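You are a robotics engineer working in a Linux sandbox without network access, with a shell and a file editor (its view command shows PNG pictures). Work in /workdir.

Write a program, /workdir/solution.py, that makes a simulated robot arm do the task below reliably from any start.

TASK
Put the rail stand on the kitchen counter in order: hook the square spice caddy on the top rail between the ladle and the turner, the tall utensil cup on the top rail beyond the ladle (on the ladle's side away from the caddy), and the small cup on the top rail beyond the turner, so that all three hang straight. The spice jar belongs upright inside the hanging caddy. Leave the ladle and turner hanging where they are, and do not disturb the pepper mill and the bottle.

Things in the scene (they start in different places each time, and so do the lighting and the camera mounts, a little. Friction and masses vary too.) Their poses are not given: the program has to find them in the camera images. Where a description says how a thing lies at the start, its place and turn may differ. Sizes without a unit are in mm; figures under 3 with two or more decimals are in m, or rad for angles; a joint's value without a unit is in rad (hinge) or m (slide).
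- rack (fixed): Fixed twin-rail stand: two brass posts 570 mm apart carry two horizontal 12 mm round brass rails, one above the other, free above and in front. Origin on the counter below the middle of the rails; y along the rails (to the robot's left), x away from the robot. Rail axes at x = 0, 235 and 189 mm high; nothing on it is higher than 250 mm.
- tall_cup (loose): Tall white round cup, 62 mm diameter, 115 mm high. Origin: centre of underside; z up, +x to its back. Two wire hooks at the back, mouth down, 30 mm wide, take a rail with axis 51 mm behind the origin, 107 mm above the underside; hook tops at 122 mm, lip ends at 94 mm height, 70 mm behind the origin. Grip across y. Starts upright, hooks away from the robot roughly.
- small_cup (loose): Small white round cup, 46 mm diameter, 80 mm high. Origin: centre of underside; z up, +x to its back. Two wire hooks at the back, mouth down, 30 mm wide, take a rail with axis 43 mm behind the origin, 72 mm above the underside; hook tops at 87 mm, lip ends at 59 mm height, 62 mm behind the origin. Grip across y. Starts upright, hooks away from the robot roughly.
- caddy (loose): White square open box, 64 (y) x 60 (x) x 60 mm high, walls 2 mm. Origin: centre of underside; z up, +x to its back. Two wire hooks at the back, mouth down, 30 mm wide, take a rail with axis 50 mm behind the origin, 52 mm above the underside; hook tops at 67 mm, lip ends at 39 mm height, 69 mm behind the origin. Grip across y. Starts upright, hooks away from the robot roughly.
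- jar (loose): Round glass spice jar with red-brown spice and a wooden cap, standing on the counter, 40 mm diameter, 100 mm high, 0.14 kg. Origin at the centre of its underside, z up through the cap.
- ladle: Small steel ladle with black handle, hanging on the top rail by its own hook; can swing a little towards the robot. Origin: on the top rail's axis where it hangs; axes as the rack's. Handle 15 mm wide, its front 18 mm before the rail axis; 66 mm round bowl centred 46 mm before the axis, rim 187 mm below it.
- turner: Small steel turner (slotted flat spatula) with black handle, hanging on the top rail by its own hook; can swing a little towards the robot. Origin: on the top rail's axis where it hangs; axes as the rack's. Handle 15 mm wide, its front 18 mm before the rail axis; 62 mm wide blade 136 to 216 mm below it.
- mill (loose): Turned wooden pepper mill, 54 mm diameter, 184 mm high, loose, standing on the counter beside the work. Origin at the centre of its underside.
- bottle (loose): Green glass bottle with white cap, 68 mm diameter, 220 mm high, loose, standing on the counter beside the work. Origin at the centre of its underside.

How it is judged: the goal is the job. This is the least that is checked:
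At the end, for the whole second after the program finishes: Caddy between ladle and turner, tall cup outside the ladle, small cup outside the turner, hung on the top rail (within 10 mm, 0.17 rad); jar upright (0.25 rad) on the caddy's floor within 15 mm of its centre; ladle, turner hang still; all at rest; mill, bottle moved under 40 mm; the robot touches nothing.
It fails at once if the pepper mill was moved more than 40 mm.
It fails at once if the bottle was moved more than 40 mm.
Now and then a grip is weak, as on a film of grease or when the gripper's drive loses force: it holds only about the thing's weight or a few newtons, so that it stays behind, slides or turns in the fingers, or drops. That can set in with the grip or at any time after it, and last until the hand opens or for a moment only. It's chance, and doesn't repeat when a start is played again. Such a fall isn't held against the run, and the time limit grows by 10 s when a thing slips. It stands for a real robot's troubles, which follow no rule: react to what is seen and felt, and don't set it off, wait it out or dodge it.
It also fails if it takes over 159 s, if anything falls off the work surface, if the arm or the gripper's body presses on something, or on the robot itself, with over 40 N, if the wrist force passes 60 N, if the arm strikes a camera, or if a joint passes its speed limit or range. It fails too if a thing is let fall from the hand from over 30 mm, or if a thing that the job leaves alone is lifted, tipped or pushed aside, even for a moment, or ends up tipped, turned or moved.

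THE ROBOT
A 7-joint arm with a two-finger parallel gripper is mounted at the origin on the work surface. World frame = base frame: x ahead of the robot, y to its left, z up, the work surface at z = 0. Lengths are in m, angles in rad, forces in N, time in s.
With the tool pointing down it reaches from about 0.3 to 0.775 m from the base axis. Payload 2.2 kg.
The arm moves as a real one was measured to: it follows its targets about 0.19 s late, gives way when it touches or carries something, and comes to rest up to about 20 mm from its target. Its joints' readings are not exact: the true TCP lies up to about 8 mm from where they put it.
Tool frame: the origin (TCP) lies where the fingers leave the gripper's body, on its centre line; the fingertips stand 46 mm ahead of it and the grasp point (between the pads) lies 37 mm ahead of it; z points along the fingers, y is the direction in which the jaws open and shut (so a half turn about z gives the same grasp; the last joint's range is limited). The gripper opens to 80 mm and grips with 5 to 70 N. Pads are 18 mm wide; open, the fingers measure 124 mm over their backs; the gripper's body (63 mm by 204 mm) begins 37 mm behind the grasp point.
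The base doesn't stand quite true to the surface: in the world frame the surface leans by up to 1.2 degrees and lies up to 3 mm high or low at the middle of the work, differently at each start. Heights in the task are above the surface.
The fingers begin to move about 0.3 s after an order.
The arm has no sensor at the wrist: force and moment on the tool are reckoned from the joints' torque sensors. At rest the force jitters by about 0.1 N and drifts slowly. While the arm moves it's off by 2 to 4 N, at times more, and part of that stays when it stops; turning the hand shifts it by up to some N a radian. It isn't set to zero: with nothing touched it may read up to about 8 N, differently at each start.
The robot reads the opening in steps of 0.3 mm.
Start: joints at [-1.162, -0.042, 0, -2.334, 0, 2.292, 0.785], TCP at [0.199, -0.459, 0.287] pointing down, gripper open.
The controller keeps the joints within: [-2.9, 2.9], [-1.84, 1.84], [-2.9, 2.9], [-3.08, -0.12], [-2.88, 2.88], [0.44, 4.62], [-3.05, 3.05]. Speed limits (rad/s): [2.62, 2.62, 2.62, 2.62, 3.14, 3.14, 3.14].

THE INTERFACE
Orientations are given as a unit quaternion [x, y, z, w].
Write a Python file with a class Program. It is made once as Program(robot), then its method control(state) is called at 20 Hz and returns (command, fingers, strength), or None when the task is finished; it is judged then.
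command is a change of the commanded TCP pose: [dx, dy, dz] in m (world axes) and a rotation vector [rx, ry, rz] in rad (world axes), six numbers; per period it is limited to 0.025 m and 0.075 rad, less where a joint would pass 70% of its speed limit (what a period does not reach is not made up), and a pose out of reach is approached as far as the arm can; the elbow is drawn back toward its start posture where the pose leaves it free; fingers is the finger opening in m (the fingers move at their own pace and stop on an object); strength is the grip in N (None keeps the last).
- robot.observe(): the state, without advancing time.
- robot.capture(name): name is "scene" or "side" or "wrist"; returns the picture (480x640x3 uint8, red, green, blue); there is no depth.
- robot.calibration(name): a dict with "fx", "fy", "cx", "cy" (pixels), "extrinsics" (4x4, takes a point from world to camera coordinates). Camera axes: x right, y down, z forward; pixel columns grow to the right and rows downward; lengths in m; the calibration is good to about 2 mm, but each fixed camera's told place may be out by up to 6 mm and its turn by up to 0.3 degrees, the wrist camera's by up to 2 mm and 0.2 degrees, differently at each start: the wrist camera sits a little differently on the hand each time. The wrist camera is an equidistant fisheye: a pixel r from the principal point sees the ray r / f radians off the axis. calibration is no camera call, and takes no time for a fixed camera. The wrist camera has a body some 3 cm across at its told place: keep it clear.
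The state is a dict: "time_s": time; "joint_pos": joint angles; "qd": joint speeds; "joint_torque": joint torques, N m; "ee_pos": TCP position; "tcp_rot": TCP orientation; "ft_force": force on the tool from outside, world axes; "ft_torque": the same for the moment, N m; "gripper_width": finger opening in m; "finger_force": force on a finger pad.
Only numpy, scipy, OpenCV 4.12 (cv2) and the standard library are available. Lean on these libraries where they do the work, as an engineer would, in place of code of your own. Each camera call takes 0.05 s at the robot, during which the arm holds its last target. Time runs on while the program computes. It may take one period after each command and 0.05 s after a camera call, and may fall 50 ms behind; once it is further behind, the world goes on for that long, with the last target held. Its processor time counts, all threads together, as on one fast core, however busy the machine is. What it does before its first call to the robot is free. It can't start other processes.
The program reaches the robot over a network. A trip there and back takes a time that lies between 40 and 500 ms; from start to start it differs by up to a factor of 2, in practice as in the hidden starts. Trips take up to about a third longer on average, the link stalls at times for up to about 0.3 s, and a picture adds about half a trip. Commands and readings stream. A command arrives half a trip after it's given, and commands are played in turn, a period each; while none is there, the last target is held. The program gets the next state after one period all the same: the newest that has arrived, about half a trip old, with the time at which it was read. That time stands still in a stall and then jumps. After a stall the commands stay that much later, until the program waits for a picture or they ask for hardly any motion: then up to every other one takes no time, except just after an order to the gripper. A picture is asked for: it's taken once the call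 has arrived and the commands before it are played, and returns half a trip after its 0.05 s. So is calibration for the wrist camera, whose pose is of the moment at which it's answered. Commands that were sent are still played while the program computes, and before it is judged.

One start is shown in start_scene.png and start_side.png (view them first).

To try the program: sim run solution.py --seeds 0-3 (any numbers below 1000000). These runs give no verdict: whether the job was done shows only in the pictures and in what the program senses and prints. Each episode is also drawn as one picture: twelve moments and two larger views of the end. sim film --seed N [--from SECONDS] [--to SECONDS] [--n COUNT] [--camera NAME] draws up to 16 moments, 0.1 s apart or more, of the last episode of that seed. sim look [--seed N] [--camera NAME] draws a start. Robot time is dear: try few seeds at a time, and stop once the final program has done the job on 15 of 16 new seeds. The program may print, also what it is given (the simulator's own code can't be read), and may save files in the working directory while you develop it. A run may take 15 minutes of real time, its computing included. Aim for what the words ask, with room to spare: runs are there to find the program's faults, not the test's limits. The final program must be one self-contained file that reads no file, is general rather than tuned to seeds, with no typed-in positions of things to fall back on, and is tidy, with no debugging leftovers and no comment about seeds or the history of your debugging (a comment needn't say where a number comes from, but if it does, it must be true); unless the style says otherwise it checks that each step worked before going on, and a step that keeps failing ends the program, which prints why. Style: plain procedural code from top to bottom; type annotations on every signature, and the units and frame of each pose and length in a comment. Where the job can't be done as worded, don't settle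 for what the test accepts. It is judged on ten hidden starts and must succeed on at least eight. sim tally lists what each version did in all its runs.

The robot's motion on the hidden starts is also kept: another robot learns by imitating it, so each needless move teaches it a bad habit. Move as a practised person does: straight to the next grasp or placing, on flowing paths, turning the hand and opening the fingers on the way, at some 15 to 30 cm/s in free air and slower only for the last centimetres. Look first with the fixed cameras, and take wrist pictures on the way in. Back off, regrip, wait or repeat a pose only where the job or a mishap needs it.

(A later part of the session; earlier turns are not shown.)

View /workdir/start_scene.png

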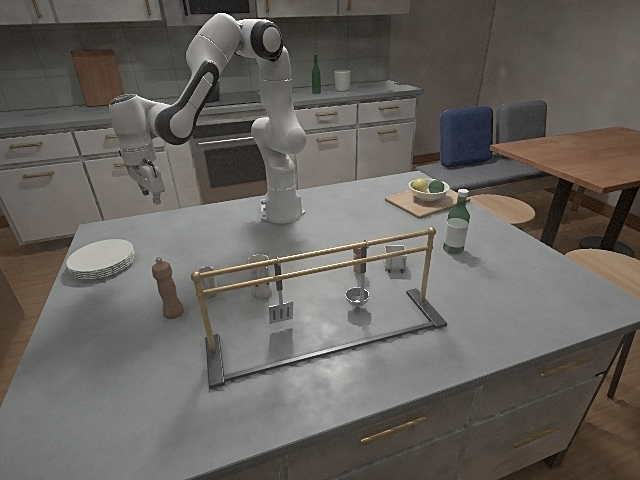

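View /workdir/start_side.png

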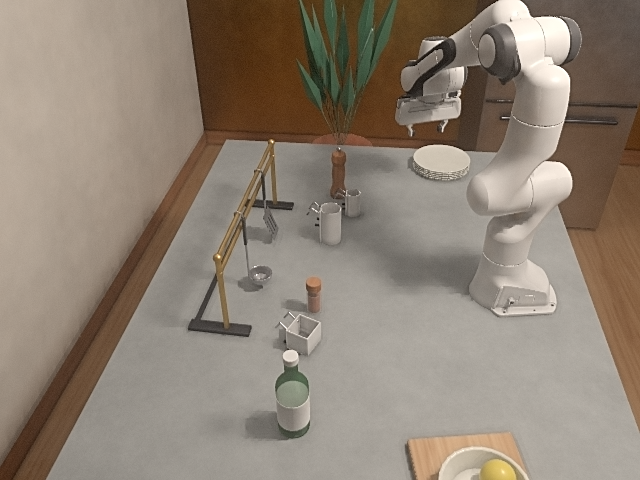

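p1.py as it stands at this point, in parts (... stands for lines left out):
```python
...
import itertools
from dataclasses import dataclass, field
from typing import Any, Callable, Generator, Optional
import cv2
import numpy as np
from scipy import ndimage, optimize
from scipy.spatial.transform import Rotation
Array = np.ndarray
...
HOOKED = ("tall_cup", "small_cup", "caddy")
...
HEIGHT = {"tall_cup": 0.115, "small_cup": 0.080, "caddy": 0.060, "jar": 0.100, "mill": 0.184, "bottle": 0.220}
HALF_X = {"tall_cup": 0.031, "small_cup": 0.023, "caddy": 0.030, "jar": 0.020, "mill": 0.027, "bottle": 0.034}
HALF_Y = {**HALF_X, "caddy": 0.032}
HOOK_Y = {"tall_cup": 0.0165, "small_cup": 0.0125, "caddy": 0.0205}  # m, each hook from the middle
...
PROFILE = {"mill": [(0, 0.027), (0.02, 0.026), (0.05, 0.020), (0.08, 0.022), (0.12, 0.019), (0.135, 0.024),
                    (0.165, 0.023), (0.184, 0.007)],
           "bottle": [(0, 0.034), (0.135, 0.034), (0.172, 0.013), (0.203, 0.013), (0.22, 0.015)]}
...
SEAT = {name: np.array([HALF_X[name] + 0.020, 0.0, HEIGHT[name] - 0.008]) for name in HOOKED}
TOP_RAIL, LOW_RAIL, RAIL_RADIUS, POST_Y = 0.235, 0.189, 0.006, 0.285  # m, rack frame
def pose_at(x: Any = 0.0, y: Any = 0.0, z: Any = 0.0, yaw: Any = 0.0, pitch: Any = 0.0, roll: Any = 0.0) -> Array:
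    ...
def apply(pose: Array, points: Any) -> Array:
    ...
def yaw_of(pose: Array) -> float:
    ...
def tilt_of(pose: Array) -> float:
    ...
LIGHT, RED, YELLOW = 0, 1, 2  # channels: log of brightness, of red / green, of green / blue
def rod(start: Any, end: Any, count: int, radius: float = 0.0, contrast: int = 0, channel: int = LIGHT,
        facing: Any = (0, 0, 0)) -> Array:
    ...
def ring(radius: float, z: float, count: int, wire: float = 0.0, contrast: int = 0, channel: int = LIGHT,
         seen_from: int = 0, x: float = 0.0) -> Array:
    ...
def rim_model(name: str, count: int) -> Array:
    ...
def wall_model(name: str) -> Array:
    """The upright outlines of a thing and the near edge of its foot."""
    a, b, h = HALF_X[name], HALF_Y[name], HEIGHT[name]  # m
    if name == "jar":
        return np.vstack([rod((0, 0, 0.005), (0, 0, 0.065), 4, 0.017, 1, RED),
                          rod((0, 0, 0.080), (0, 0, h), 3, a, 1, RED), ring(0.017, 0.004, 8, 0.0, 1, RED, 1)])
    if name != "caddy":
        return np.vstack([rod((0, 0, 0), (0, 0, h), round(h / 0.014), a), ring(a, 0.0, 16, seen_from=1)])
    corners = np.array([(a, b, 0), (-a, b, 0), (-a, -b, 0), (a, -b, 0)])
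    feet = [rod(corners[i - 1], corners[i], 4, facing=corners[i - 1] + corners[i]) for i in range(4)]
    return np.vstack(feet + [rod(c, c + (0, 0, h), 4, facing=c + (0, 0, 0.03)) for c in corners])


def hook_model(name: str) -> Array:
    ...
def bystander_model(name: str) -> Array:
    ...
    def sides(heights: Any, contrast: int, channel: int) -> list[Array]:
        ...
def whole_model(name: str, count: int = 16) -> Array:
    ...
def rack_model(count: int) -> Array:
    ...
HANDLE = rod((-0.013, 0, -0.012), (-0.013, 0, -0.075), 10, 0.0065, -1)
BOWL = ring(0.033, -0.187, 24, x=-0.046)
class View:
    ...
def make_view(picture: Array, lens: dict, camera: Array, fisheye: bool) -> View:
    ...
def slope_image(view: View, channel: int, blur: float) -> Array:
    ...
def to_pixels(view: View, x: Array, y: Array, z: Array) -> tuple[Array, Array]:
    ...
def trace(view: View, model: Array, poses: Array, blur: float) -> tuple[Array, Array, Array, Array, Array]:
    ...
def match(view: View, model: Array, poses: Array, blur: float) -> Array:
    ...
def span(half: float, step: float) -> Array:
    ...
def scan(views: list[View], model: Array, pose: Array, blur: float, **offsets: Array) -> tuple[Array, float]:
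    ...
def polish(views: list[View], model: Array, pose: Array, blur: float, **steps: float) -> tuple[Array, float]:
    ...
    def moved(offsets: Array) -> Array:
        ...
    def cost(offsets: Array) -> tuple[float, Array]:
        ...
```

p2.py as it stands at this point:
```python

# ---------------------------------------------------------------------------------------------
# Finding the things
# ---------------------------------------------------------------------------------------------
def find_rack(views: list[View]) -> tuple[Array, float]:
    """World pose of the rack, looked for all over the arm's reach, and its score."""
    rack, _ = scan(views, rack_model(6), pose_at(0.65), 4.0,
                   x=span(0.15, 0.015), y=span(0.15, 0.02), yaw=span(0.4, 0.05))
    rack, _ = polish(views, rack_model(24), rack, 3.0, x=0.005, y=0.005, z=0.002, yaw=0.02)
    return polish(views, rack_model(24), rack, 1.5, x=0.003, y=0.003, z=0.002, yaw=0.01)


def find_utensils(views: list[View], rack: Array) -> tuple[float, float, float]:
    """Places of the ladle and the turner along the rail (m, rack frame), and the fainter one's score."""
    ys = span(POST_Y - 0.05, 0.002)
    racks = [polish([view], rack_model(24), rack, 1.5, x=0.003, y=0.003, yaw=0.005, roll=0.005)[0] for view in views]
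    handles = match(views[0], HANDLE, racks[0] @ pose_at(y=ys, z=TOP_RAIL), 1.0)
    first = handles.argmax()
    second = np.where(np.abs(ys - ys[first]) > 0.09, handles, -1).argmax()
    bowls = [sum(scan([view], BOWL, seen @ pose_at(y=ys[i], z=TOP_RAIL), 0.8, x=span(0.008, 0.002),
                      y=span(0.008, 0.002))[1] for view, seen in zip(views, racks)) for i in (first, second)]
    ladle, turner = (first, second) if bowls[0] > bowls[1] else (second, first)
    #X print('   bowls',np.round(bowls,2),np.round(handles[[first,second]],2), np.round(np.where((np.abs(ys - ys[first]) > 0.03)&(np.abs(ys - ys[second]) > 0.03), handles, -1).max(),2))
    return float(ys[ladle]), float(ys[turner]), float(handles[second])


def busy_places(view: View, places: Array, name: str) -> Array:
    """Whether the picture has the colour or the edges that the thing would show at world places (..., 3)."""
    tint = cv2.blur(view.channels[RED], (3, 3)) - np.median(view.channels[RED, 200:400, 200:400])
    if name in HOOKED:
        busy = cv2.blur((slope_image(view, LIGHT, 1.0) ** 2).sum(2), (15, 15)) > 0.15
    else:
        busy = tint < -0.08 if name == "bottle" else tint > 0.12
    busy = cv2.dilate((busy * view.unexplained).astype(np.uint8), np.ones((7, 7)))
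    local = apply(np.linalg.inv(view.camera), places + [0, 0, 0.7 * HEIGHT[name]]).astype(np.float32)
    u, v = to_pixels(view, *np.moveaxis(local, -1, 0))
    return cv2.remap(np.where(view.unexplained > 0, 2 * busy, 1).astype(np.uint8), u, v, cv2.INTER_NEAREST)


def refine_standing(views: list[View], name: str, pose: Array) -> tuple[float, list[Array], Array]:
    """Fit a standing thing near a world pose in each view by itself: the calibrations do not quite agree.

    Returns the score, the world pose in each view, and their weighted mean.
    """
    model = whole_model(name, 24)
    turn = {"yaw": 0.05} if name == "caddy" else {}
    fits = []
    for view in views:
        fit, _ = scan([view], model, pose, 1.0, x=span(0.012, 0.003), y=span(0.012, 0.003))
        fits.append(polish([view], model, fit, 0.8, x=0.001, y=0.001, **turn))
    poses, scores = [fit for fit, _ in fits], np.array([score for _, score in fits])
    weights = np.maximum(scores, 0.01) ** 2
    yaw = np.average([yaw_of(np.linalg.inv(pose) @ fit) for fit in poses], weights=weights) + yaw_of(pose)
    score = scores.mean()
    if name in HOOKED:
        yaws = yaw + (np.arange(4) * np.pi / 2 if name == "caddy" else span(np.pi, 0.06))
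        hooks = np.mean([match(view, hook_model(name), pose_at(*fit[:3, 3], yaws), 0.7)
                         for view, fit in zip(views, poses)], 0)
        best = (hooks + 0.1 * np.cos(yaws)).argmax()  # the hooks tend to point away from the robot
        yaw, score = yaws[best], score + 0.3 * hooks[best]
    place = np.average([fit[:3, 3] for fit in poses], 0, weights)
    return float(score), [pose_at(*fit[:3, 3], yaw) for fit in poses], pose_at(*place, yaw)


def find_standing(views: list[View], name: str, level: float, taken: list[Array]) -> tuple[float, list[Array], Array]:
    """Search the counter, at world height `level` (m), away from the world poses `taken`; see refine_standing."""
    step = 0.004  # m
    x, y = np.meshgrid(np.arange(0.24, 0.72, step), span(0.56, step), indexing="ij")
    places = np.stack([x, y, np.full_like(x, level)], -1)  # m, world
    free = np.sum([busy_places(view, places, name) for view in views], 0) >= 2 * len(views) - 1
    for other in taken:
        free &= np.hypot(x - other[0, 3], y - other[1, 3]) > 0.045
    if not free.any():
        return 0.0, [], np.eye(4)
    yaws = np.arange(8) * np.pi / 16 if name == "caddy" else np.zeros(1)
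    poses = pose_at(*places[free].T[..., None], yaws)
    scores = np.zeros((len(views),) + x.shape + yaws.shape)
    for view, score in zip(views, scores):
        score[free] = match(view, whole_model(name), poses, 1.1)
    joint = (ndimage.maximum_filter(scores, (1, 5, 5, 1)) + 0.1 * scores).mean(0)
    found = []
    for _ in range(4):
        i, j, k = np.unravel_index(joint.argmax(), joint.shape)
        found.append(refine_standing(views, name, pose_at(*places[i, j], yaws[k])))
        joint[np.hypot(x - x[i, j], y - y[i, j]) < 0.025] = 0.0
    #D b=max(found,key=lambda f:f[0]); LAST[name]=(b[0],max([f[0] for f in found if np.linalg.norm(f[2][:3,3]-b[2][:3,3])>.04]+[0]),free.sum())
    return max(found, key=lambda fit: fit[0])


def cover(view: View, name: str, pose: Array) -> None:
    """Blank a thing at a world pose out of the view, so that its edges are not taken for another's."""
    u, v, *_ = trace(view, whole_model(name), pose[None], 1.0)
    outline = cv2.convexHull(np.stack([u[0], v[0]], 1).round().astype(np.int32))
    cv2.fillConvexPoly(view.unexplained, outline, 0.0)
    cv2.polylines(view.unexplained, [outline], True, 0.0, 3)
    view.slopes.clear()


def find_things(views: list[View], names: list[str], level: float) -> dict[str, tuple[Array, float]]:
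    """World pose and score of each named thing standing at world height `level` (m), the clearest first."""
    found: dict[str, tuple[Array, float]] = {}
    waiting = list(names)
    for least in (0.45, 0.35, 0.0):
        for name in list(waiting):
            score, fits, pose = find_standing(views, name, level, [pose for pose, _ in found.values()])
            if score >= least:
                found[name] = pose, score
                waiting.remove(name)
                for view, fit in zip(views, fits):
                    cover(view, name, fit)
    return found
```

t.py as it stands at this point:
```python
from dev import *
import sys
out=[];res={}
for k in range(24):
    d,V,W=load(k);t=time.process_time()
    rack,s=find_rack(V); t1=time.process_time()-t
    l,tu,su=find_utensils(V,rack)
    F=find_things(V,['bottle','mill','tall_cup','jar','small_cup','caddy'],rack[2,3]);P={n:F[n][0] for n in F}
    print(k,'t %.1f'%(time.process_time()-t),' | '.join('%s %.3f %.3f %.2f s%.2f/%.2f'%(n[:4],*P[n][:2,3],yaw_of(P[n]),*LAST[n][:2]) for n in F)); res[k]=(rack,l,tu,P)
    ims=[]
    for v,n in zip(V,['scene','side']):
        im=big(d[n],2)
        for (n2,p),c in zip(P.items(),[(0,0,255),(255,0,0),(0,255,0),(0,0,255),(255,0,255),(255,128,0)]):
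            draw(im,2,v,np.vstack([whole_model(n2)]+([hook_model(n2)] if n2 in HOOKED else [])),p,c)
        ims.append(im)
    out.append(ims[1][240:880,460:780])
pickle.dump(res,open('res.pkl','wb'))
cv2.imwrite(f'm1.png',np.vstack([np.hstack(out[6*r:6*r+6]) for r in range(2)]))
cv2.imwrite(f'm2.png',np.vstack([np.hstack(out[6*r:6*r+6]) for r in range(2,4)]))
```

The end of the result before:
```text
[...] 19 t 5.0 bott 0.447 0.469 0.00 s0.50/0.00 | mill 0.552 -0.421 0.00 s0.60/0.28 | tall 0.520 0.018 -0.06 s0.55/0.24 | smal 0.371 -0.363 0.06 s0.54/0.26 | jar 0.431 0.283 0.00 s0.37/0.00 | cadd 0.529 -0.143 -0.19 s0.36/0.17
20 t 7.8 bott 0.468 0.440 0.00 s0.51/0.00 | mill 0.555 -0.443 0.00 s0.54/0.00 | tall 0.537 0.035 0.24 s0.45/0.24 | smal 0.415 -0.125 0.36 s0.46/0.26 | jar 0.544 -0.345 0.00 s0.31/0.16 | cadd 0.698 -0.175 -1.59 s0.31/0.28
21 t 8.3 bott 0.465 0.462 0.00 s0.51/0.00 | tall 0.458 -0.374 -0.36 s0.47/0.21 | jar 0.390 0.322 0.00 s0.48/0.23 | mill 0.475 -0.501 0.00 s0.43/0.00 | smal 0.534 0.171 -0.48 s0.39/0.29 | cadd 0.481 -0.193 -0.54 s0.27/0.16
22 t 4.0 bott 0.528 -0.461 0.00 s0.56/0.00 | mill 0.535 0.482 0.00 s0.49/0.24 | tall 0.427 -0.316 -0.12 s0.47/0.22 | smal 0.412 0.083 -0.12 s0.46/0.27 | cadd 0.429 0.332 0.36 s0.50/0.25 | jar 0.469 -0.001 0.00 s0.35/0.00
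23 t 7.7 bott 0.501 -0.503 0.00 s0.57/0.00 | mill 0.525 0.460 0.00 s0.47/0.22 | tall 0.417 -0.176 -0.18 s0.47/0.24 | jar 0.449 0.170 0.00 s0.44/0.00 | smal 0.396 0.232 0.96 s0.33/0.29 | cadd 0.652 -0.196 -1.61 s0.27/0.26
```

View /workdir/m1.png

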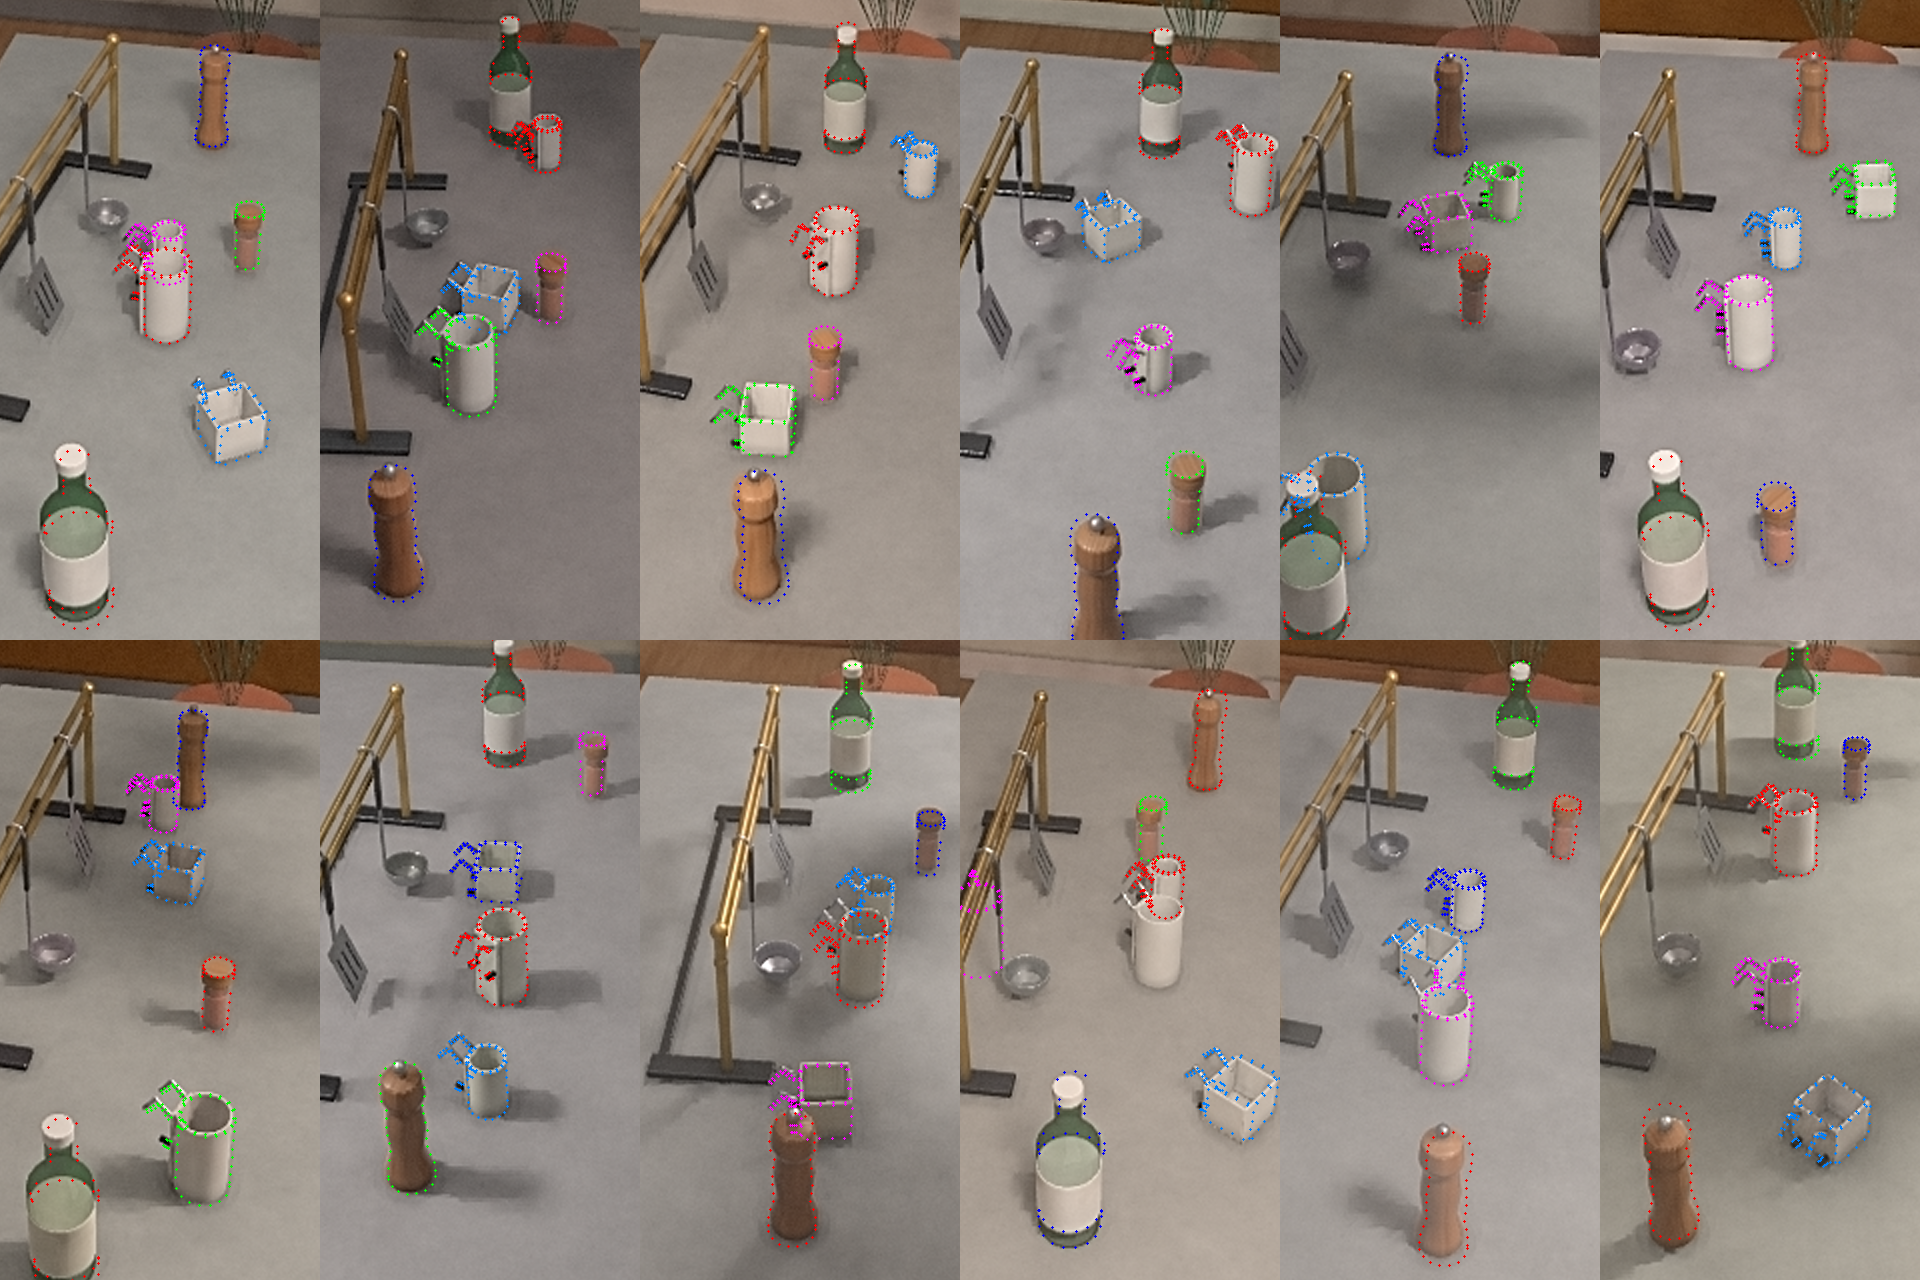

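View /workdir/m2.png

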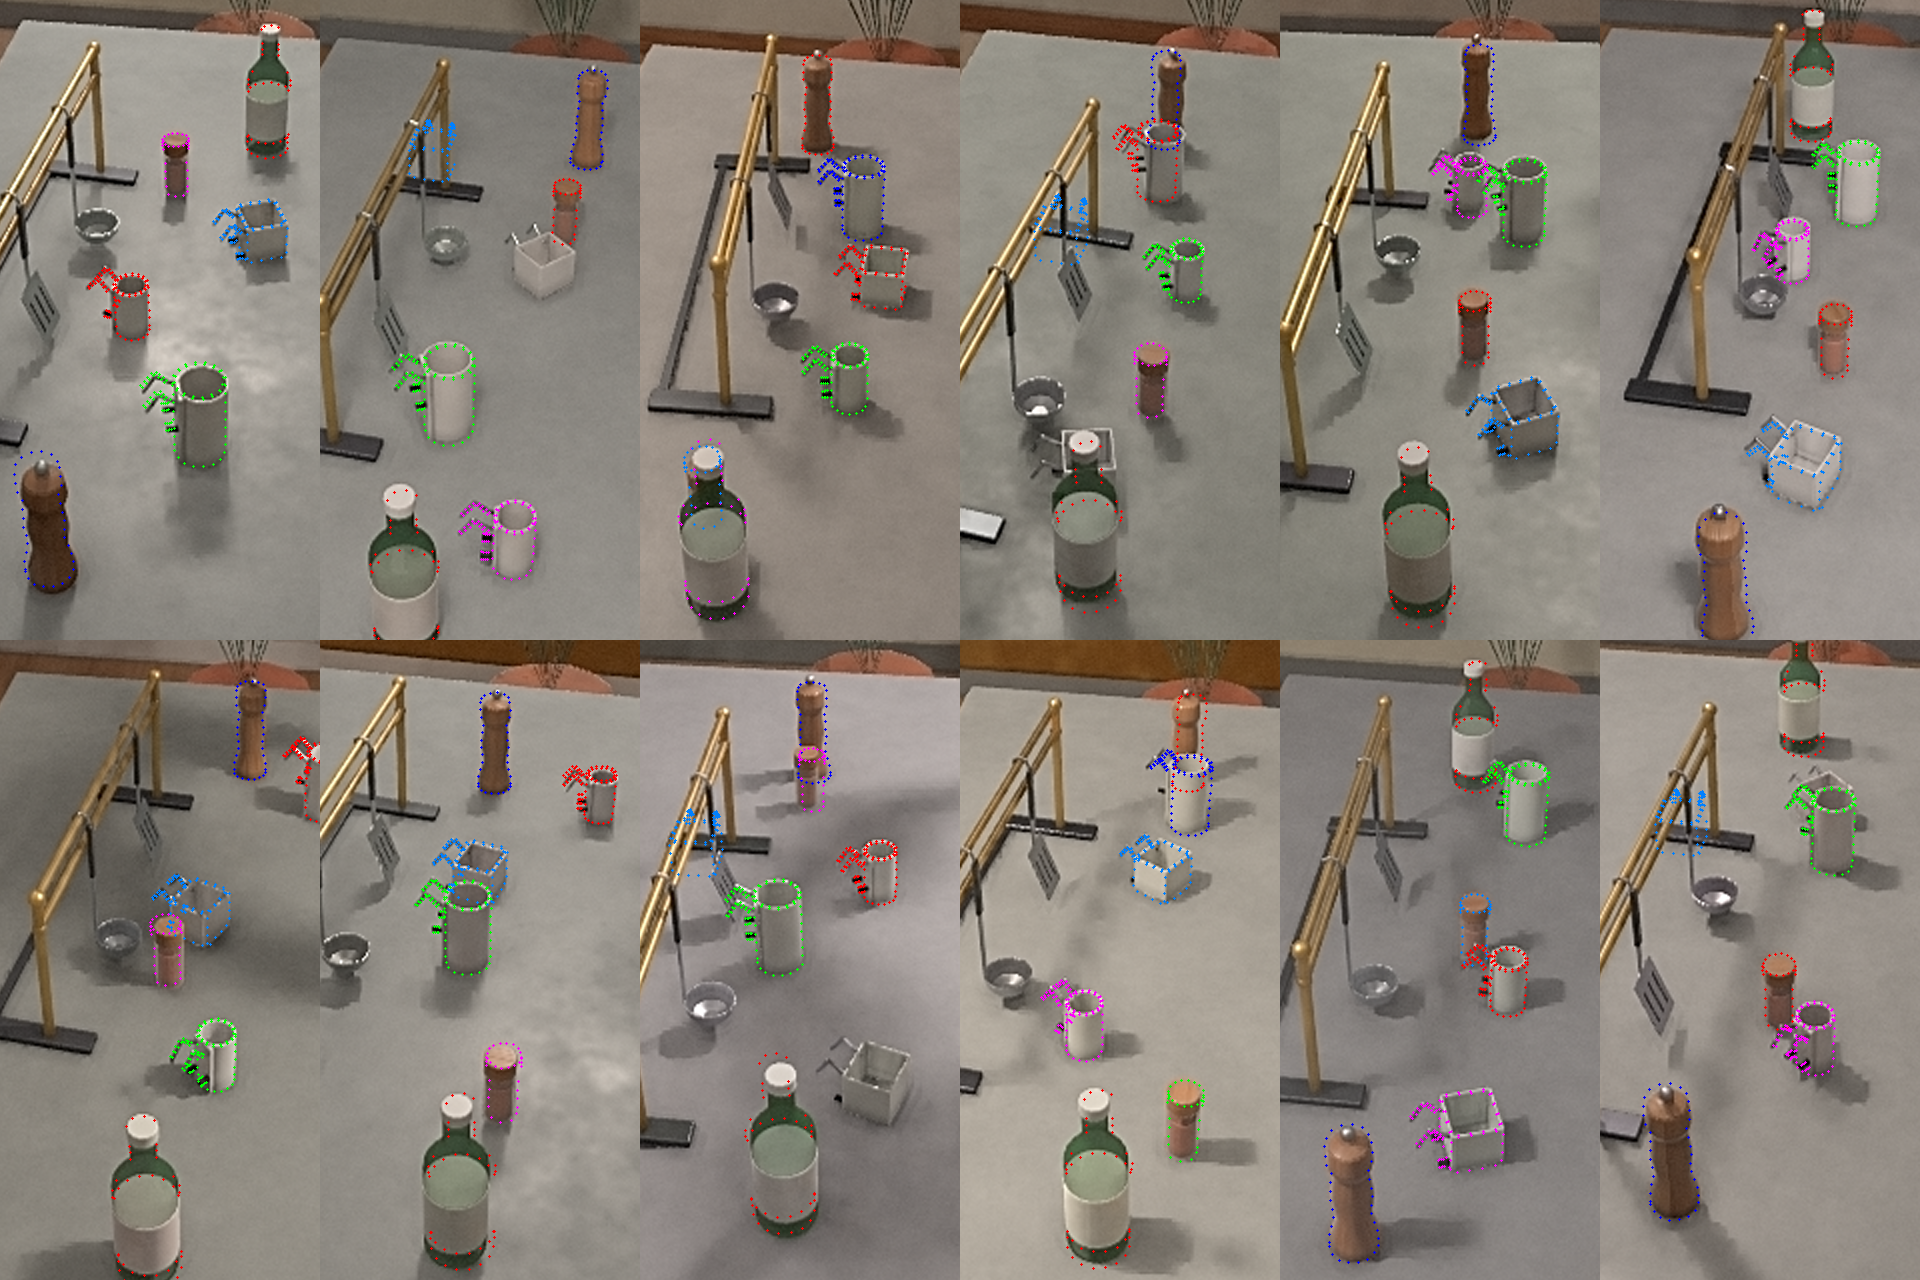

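```bash
cd /workdir; python3 - <<'E'
s=open('p1.py').read()
def rep(a,b):
    global s
    assert a in s,a
    s=s.replace(a,b)
rep('''    return np.vstack(feet + [rod(c, c + (0, 0, h), 4, facing=c + (0, 0, 0.03)) for c in corners])''','''    tops = [rod(corners[i - 1] + (0, 0, h), corners[i] + (0, 0, h), 4) for i in range(4)]
    uprights = [rod(c, c + (0, 0, h), 3, facing=c * side) for c in corners for side in ((1, 0, 0), (0, 1, 0))]
    return np.vstack(feet + tops + uprights)''')
open('p1.py','w').write(s)
s=open('p2.py').read()
rep('''        fit, _ = scan([view], model, pose, 1.0, x=span(0.012, 0.003), y=span(0.012, 0.003))''','''        fit, _ = scan([view], model, pose, 1.0, x=span(slack, 0.003), y=span(slack, 0.003),
                      yaw=span(0.12 if turn else 0.0, 0.12))''')
rep('''    fits = []
    for view in views:''','''    slack = 0.024 if name in PROFILE else 0.015  # m
    fits = []
    for view in views:''')
rep('''    place = np.average([fit[:3, 3] for fit in poses], 0, weights)
''','''    place = triangulate(views, [fit[:3, 3] for fit in poses], weights)
''')
rep('''def refine_standing''','''def triangulate(views: list[View], points: list[Array], weights: Array) -> Array:
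    """The point nearest to each camera's ray through its own point, kept near their height; m, world."""
    rays = [(point - view.camera[:3, 3]) / np.linalg.norm(point - view.camera[:3, 3])
            for view, point in zip(views, points)]
    pulls = [weight * (np.eye(3) - np.outer(ray, ray) + np.diag([0, 0, 0.3])) for ray, weight in zip(rays, weights)]
    return np.linalg.solve(sum(pulls), sum(pull @ point for pull, point in zip(pulls, points)))


def refine_standing''')
rep('''def find_standing(views: list[View], name: str, level: float, taken: list[Array]) -> tuple[float, list[Array], Array]:
    """Search the counter, at world height `level` (m), away from the world poses `taken`; see refine_standing."""''','''def find_standing(views: list[View], name: str, rack: Array, taken: list[Array]) -> tuple[float, list[Array], Array]:
    """Search the counter, away from the world poses of the rack and those `taken`; see refine_standing."""''')
rep("np.full_like(x, level)","np.full_like(x, rack[2, 3])")
rep('''    for other in taken:''','''    at_rack = apply(np.linalg.inv(rack), places)  # m, rack frame
    free &= (at_rack[..., 0] < -0.03) | (np.abs(at_rack[..., 1]) > POST_Y + 0.04)
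    for other in taken:''')
rep('''def find_things(views: list[View], names: list[str], level: float) -> dict[str, tuple[Array, float]]:
    """World pose and score of each named thing standing at world height `level` (m), the clearest first."""''','''def cover_rack(view: View, rack: Array) -> None:
    """Blank the rails and posts of the rack, at this world pose, out of the view."""
    u, v, *_ = trace(view, rack_model(150), rack[None], 1.0)
    for column, row in zip(u[0], v[0]):
        cv2.circle(view.unexplained, (round(column), round(row)), 2, 0.0, -1)
    view.slopes.clear()


def find_things(views: list[View], names: list[str], rack: Array) -> dict[str, tuple[Array, float]]:
    """World pose and score of each named thing that stands on the counter, the clearest first."""''')
rep("name, level, [pose","name, rack, [pose")
rep("(0.45, 0.35, 0.0)","(0.36, 0.0)")
rep('''def find_utensils(views: list[View], rack: Array) -> tuple[float, float, float]:
    """Places of the ladle and the turner along the rail (m, rack frame), and the fainter one's score."""''','''def find_utensils(views: list[View], racks: list[Array]) -> tuple[float, float, float]:
    """Places of the ladle and the turner along the rail (m, rack frame), and the fainter one's score.

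    `racks` holds the rack's world pose as each view sees it; the first view faces the rails.
    """''')
rep('''    racks = [polish([view], rack_model(24), rack, 1.5, x=0.003, y=0.003, yaw=0.005, roll=0.005)[0] for view in views]
''','')
open('p2.py','w').write(s)
s=open('t.py').read()
rep("    l,tu,su=find_utensils(V,rack)","""    racks = [polish([view], rack_model(24), rack, 1.5, x=0.003, y=0.003, yaw=0.005, roll=0.005)[0] for view in V]
    l,tu,su=find_utensils(V,racks)
    for v,r in zip(V,racks): cover_rack(v,r)""")
rep("rack[2,3])","rack)")
open('coarse.py','w').write(s)
E
export OMP_NUM_THREADS=1 OPENBLAS_NUM_THREADS=1; python3 coarse.py
```

View /workdir/m2.png

```text
0 t 4.7 bott 0.523 0.478 0.00 s0.50/0.00 | mill 0.509 -0.463 0.00 s0.56/0.00 | jar 0.413 -0.132 0.00 s0.49/0.00 | tall 0.506 0.033 -0.18 s0.28/0.20 | smal 0.522 -0.088 0.30 s0.32/0.16 | cadd 0.393 0.220 -1.00 s0.30/0.16
1 t 4.3 bott 0.537 -0.457 0.00 s0.63/0.00 | mill 0.546 0.464 0.00 s0.64/0.00 | tall 0.509 0.173 -0.36 s0.49/0.20 | smal 0.467 -0.383 0.48 s0.49/0.24 | jar 0.424 -0.002 0.00 s0.30/0.11 | cadd 0.504 0.009 -0.09 s0.32/0.19
2 t 3.7 bott 0.538 -0.447 0.00 s0.43/0.00 | mill 0.500 0.455 0.00 s0.64/0.00 | tall 0.500 -0.075 0.84 s0.36/0.16 | cadd 0.536 0.239 0.09 s0.45/0.18 | jar 0.478 0.153 0.00 s0.34/0.15 | smal 0.400 -0.330 -0.78 s0.34/0.21
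3 t 3.2 bott 0.516 -0.487 0.00 s0.56/0.00 | mill 0.442 0.499 0.00 s0.47/0.00 | tall 0.345 -0.338 -0.78 s0.43/0.00 | jar 0.371 0.335 0.00 s0.44/0.00 | cadd 0.548 -0.187 -0.89 s0.37/0.16 | smal 0.442 0.104 0.72 s0.33/0.18
4 t 2.9 bott 0.562 0.498 0.00 s0.45/0.00 | mill 0.543 -0.441 0.00 s0.52/0.00 | jar 0.455 -0.012 0.00 s0.36/0.00 | smal 0.433 -0.268 0.06 s0.43/0.24 | cadd 0.516 -0.192 0.41 s0.37/0.20 | tall 0.559 0.393 -0.72 s0.31/0.18
5 t 2.4 bott 0.538 0.463 0.00 s0.43/0.00 | mill 0.499 -0.478 0.00 s0.52/0.00 | tall 0.522 0.062 0.12 s0.40/0.21 | jar 0.439 0.385 0.00 s0.47/0.00 | smal 0.503 -0.155 0.24 s0.43/0.25 | cadd 0.381 -0.313 0.18 s0.48/0.18
6 t 4.7 bott 0.525 0.488 0.00 s0.46/0.00 | mill 0.523 -0.448 0.00 s0.63/0.00 | tall 0.397 0.349 -0.36 s0.49/0.16 | jar 0.413 0.086 0.00 s0.47/0.00 | smal 0.553 -0.372 0.12 s0.27/0.24 | cadd 0.501 -0.198 -0.17 s0.30/0.23
7 t 3.7 bott 0.539 -0.469 0.00 s0.51/0.00 | mill 0.530 0.409 0.00 s0.40/0.00 | tall 0.467 0.097 0.96 s0.42/0.23 | jar 0.382 -0.378 0.00 s0.42/0.00 | smal 0.458 0.295 -0.42 s0.38/0.17 | cadd 0.501 -0.113 0.01 s0.44/0.11
8 t 3.0 bott 0.506 -0.483 0.00 s0.41/0.00 | mill 0.465 0.431 0.00 s0.48/0.00 | tall 0.430 0.035 -0.48 s0.38/0.15 | jar 0.359 -0.256 0.00 s0.39/0.09 | smal 0.420 -0.098 -0.30 s0.32/0.16 | cadd 0.449 0.272 0.17 s0.35/0.16
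9 t 3.3 bott 0.504 0.470 0.00 s0.37/0.00 | mill 0.470 -0.457 0.00 s0.56/0.00 | jar 0.528 -0.222 0.00 s0.37/0.00 | tall 0.473 0.042 -0.60 s0.33/0.21 | smal 0.484 -0.101 0.54 s0.30/0.24 | cadd 0.334 0.276 -0.51 s0.31/0.16
10 t 3.1 bott 0.478 -0.490 0.00 s0.44/0.00 | mill 0.444 0.465 0.00 s0.41/0.00 | tall 0.483 0.206 -0.78 s0.42/0.18 | jar 0.374 -0.286 0.00 s0.46/0.00 | smal 0.497 -0.088 0.00 s0.41/0.19 | cadd 0.526 0.039 -0.43 s0.27/0.17
11 t 4.6 bott 0.513 -0.510 0.00 s0.43/0.00 | mill 0.529 0.475 0.00 s0.59/0.00 | tall 0.478 -0.185 -0.36 s0.40/0.14 | jar 0.404 -0.384 0.00 s0.56/0.00 | smal 0.455 0.142 0.00 s0.29/0.14 | cadd 0.376 0.331 1.00 s0.30/0.16
12 t 3.3 bott 0.431 -0.413 0.00 s0.58/0.00 | mill 0.578 0.477 0.00 s0.66/0.00 | tall 0.441 0.271 0.30 s0.49/0.22 | jar 0.560 -0.263 0.00 s0.37/0.00 | smal 0.566 0.068 -0.30 s0.48/0.20 | cadd 0.412 -0.140 0.40 s0.41/0.18
13 t 3.6 bott 0.508 0.511 0.00 s0.54/0.00 | mill 0.412 -0.440 0.00 s0.62/0.00 | tall 0.523 0.203 0.42 s0.43/0.19 | smal 0.409 0.395 0.12 s0.39/0.21 | jar 0.424 -0.217 0.00 s0.34/0.00 | cadd 0.441 -0.111 -0.72 s0.19/0.17
14 t 2.6 bott 0.534 0.455 0.00 s0.43/0.00 | mill 0.574 -0.473 0.00 s0.50/0.00 | tall 0.467 -0.247 0.18 s0.47/0.17 | smal 0.436 0.137 0.18 s0.44/0.22 | cadd 0.416 -0.092 -0.02 s0.41/0.20 | jar 0.572 0.355 0.00 s0.17/0.05
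15 t 4.4 bott 0.485 0.448 0.00 s0.47/0.00 | mill 0.527 -0.452 0.00 s0.48/0.00 | jar 0.454 0.179 0.00 s0.37/0.00 | smal 0.443 -0.063 0.36 s0.43/0.28 | tall 0.519 -0.304 0.30 s0.35/0.21 | cadd 0.509 0.314 0.25 s0.33/0.17
16 t 4.6 bott 0.479 0.458 0.00 s0.45/0.00 | mill 0.505 -0.460 0.00 s0.70/0.00 | jar 0.459 0.082 0.00 s0.42/0.00 | smal 0.497 -0.257 -0.18 s0.51/0.20 | tall 0.411 -0.196 0.30 s0.34/0.14 | cadd 0.382 0.213 0.45 s0.36/0.14
17 t 4.2 bott 0.514 -0.479 0.00 s0.59/0.00 | mill 0.483 0.495 0.00 s0.53/0.00 | tall 0.416 -0.253 0.12 s0.45/0.27 | jar 0.413 0.095 0.00 s0.44/0.00 | smal 0.493 -0.096 0.78 s0.54/0.32 | cadd 0.424 0.292 -0.31 s0.34/0.20
18 t 5.2 bott 0.460 0.506 0.00 s0.46/0.00 | mill 0.449 -0.483 0.00 s0.56/0.00 | tall 0.315 -0.374 -0.36 s0.40/0.18 | jar 0.508 0.059 0.00 s0.46/0.00 | smal 0.419 0.232 0.78 s0.49/0.19 | cadd 0.479 -0.051 -0.48 s0.27/0.16
19 t 3.7 bott 0.448 0.468 0.00 s0.48/0.00 | mill 0.551 -0.429 0.00 s0.60/0.00 | tall 0.520 0.016 -0.12 s0.49/0.21 | smal 0.368 -0.370 0.12 s0.53/0.18 | jar 0.432 0.281 0.00 s0.35/0.00 | cadd 0.529 -0.148 -0.27 s0.34/0.16
20 t 5.2 bott 0.463 0.443 0.00 s0.48/0.00 | mill 0.557 -0.439 0.00 s0.54/0.00 | tall 0.536 0.033 0.24 s0.42/0.21 | smal 0.415 -0.126 0.48 s0.38/0.20 | jar 0.546 -0.345 0.00 s0.31/0.14 | cadd 0.383 0.268 -0.29 s0.26/0.12
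21 t 5.0 bott 0.468 0.461 0.00 s0.48/0.00 | mill 0.480 -0.499 0.00 s0.45/0.00 | jar 0.391 0.322 0.00 s0.46/0.00 | smal 0.534 0.170 -0.48 s0.37/0.21 | tall 0.458 -0.373 -0.42 s0.36/0.20 | cadd 0.482 -0.194 -0.51 s0.32/0.15
22 t 3.1 bott 0.531 -0.457 0.00 s0.56/0.00 | mill 0.534 0.482 0.00 s0.49/0.00 | tall 0.430 -0.313 -0.12 s0.39/0.15 | smal 0.414 0.084 -0.06 s0.42/0.17 | cadd 0.428 0.333 0.38 s0.48/0.16 | jar 0.470 0.002 0.00 s0.31/0.08
23 t 4.3 bott 0.505 -0.495 0.00 s0.58/0.00 | mill 0.525 0.461 0.00 s0.37/0.14 | tall 0.419 -0.174 -0.18 s0.41/0.17 | jar 0.449 0.171 0.00 s0.39/0.00 | smal 0.397 0.231 0.96 s0.35/0.17 | cadd 0.439 -0.283 -0.83 s0.29/0.16
```

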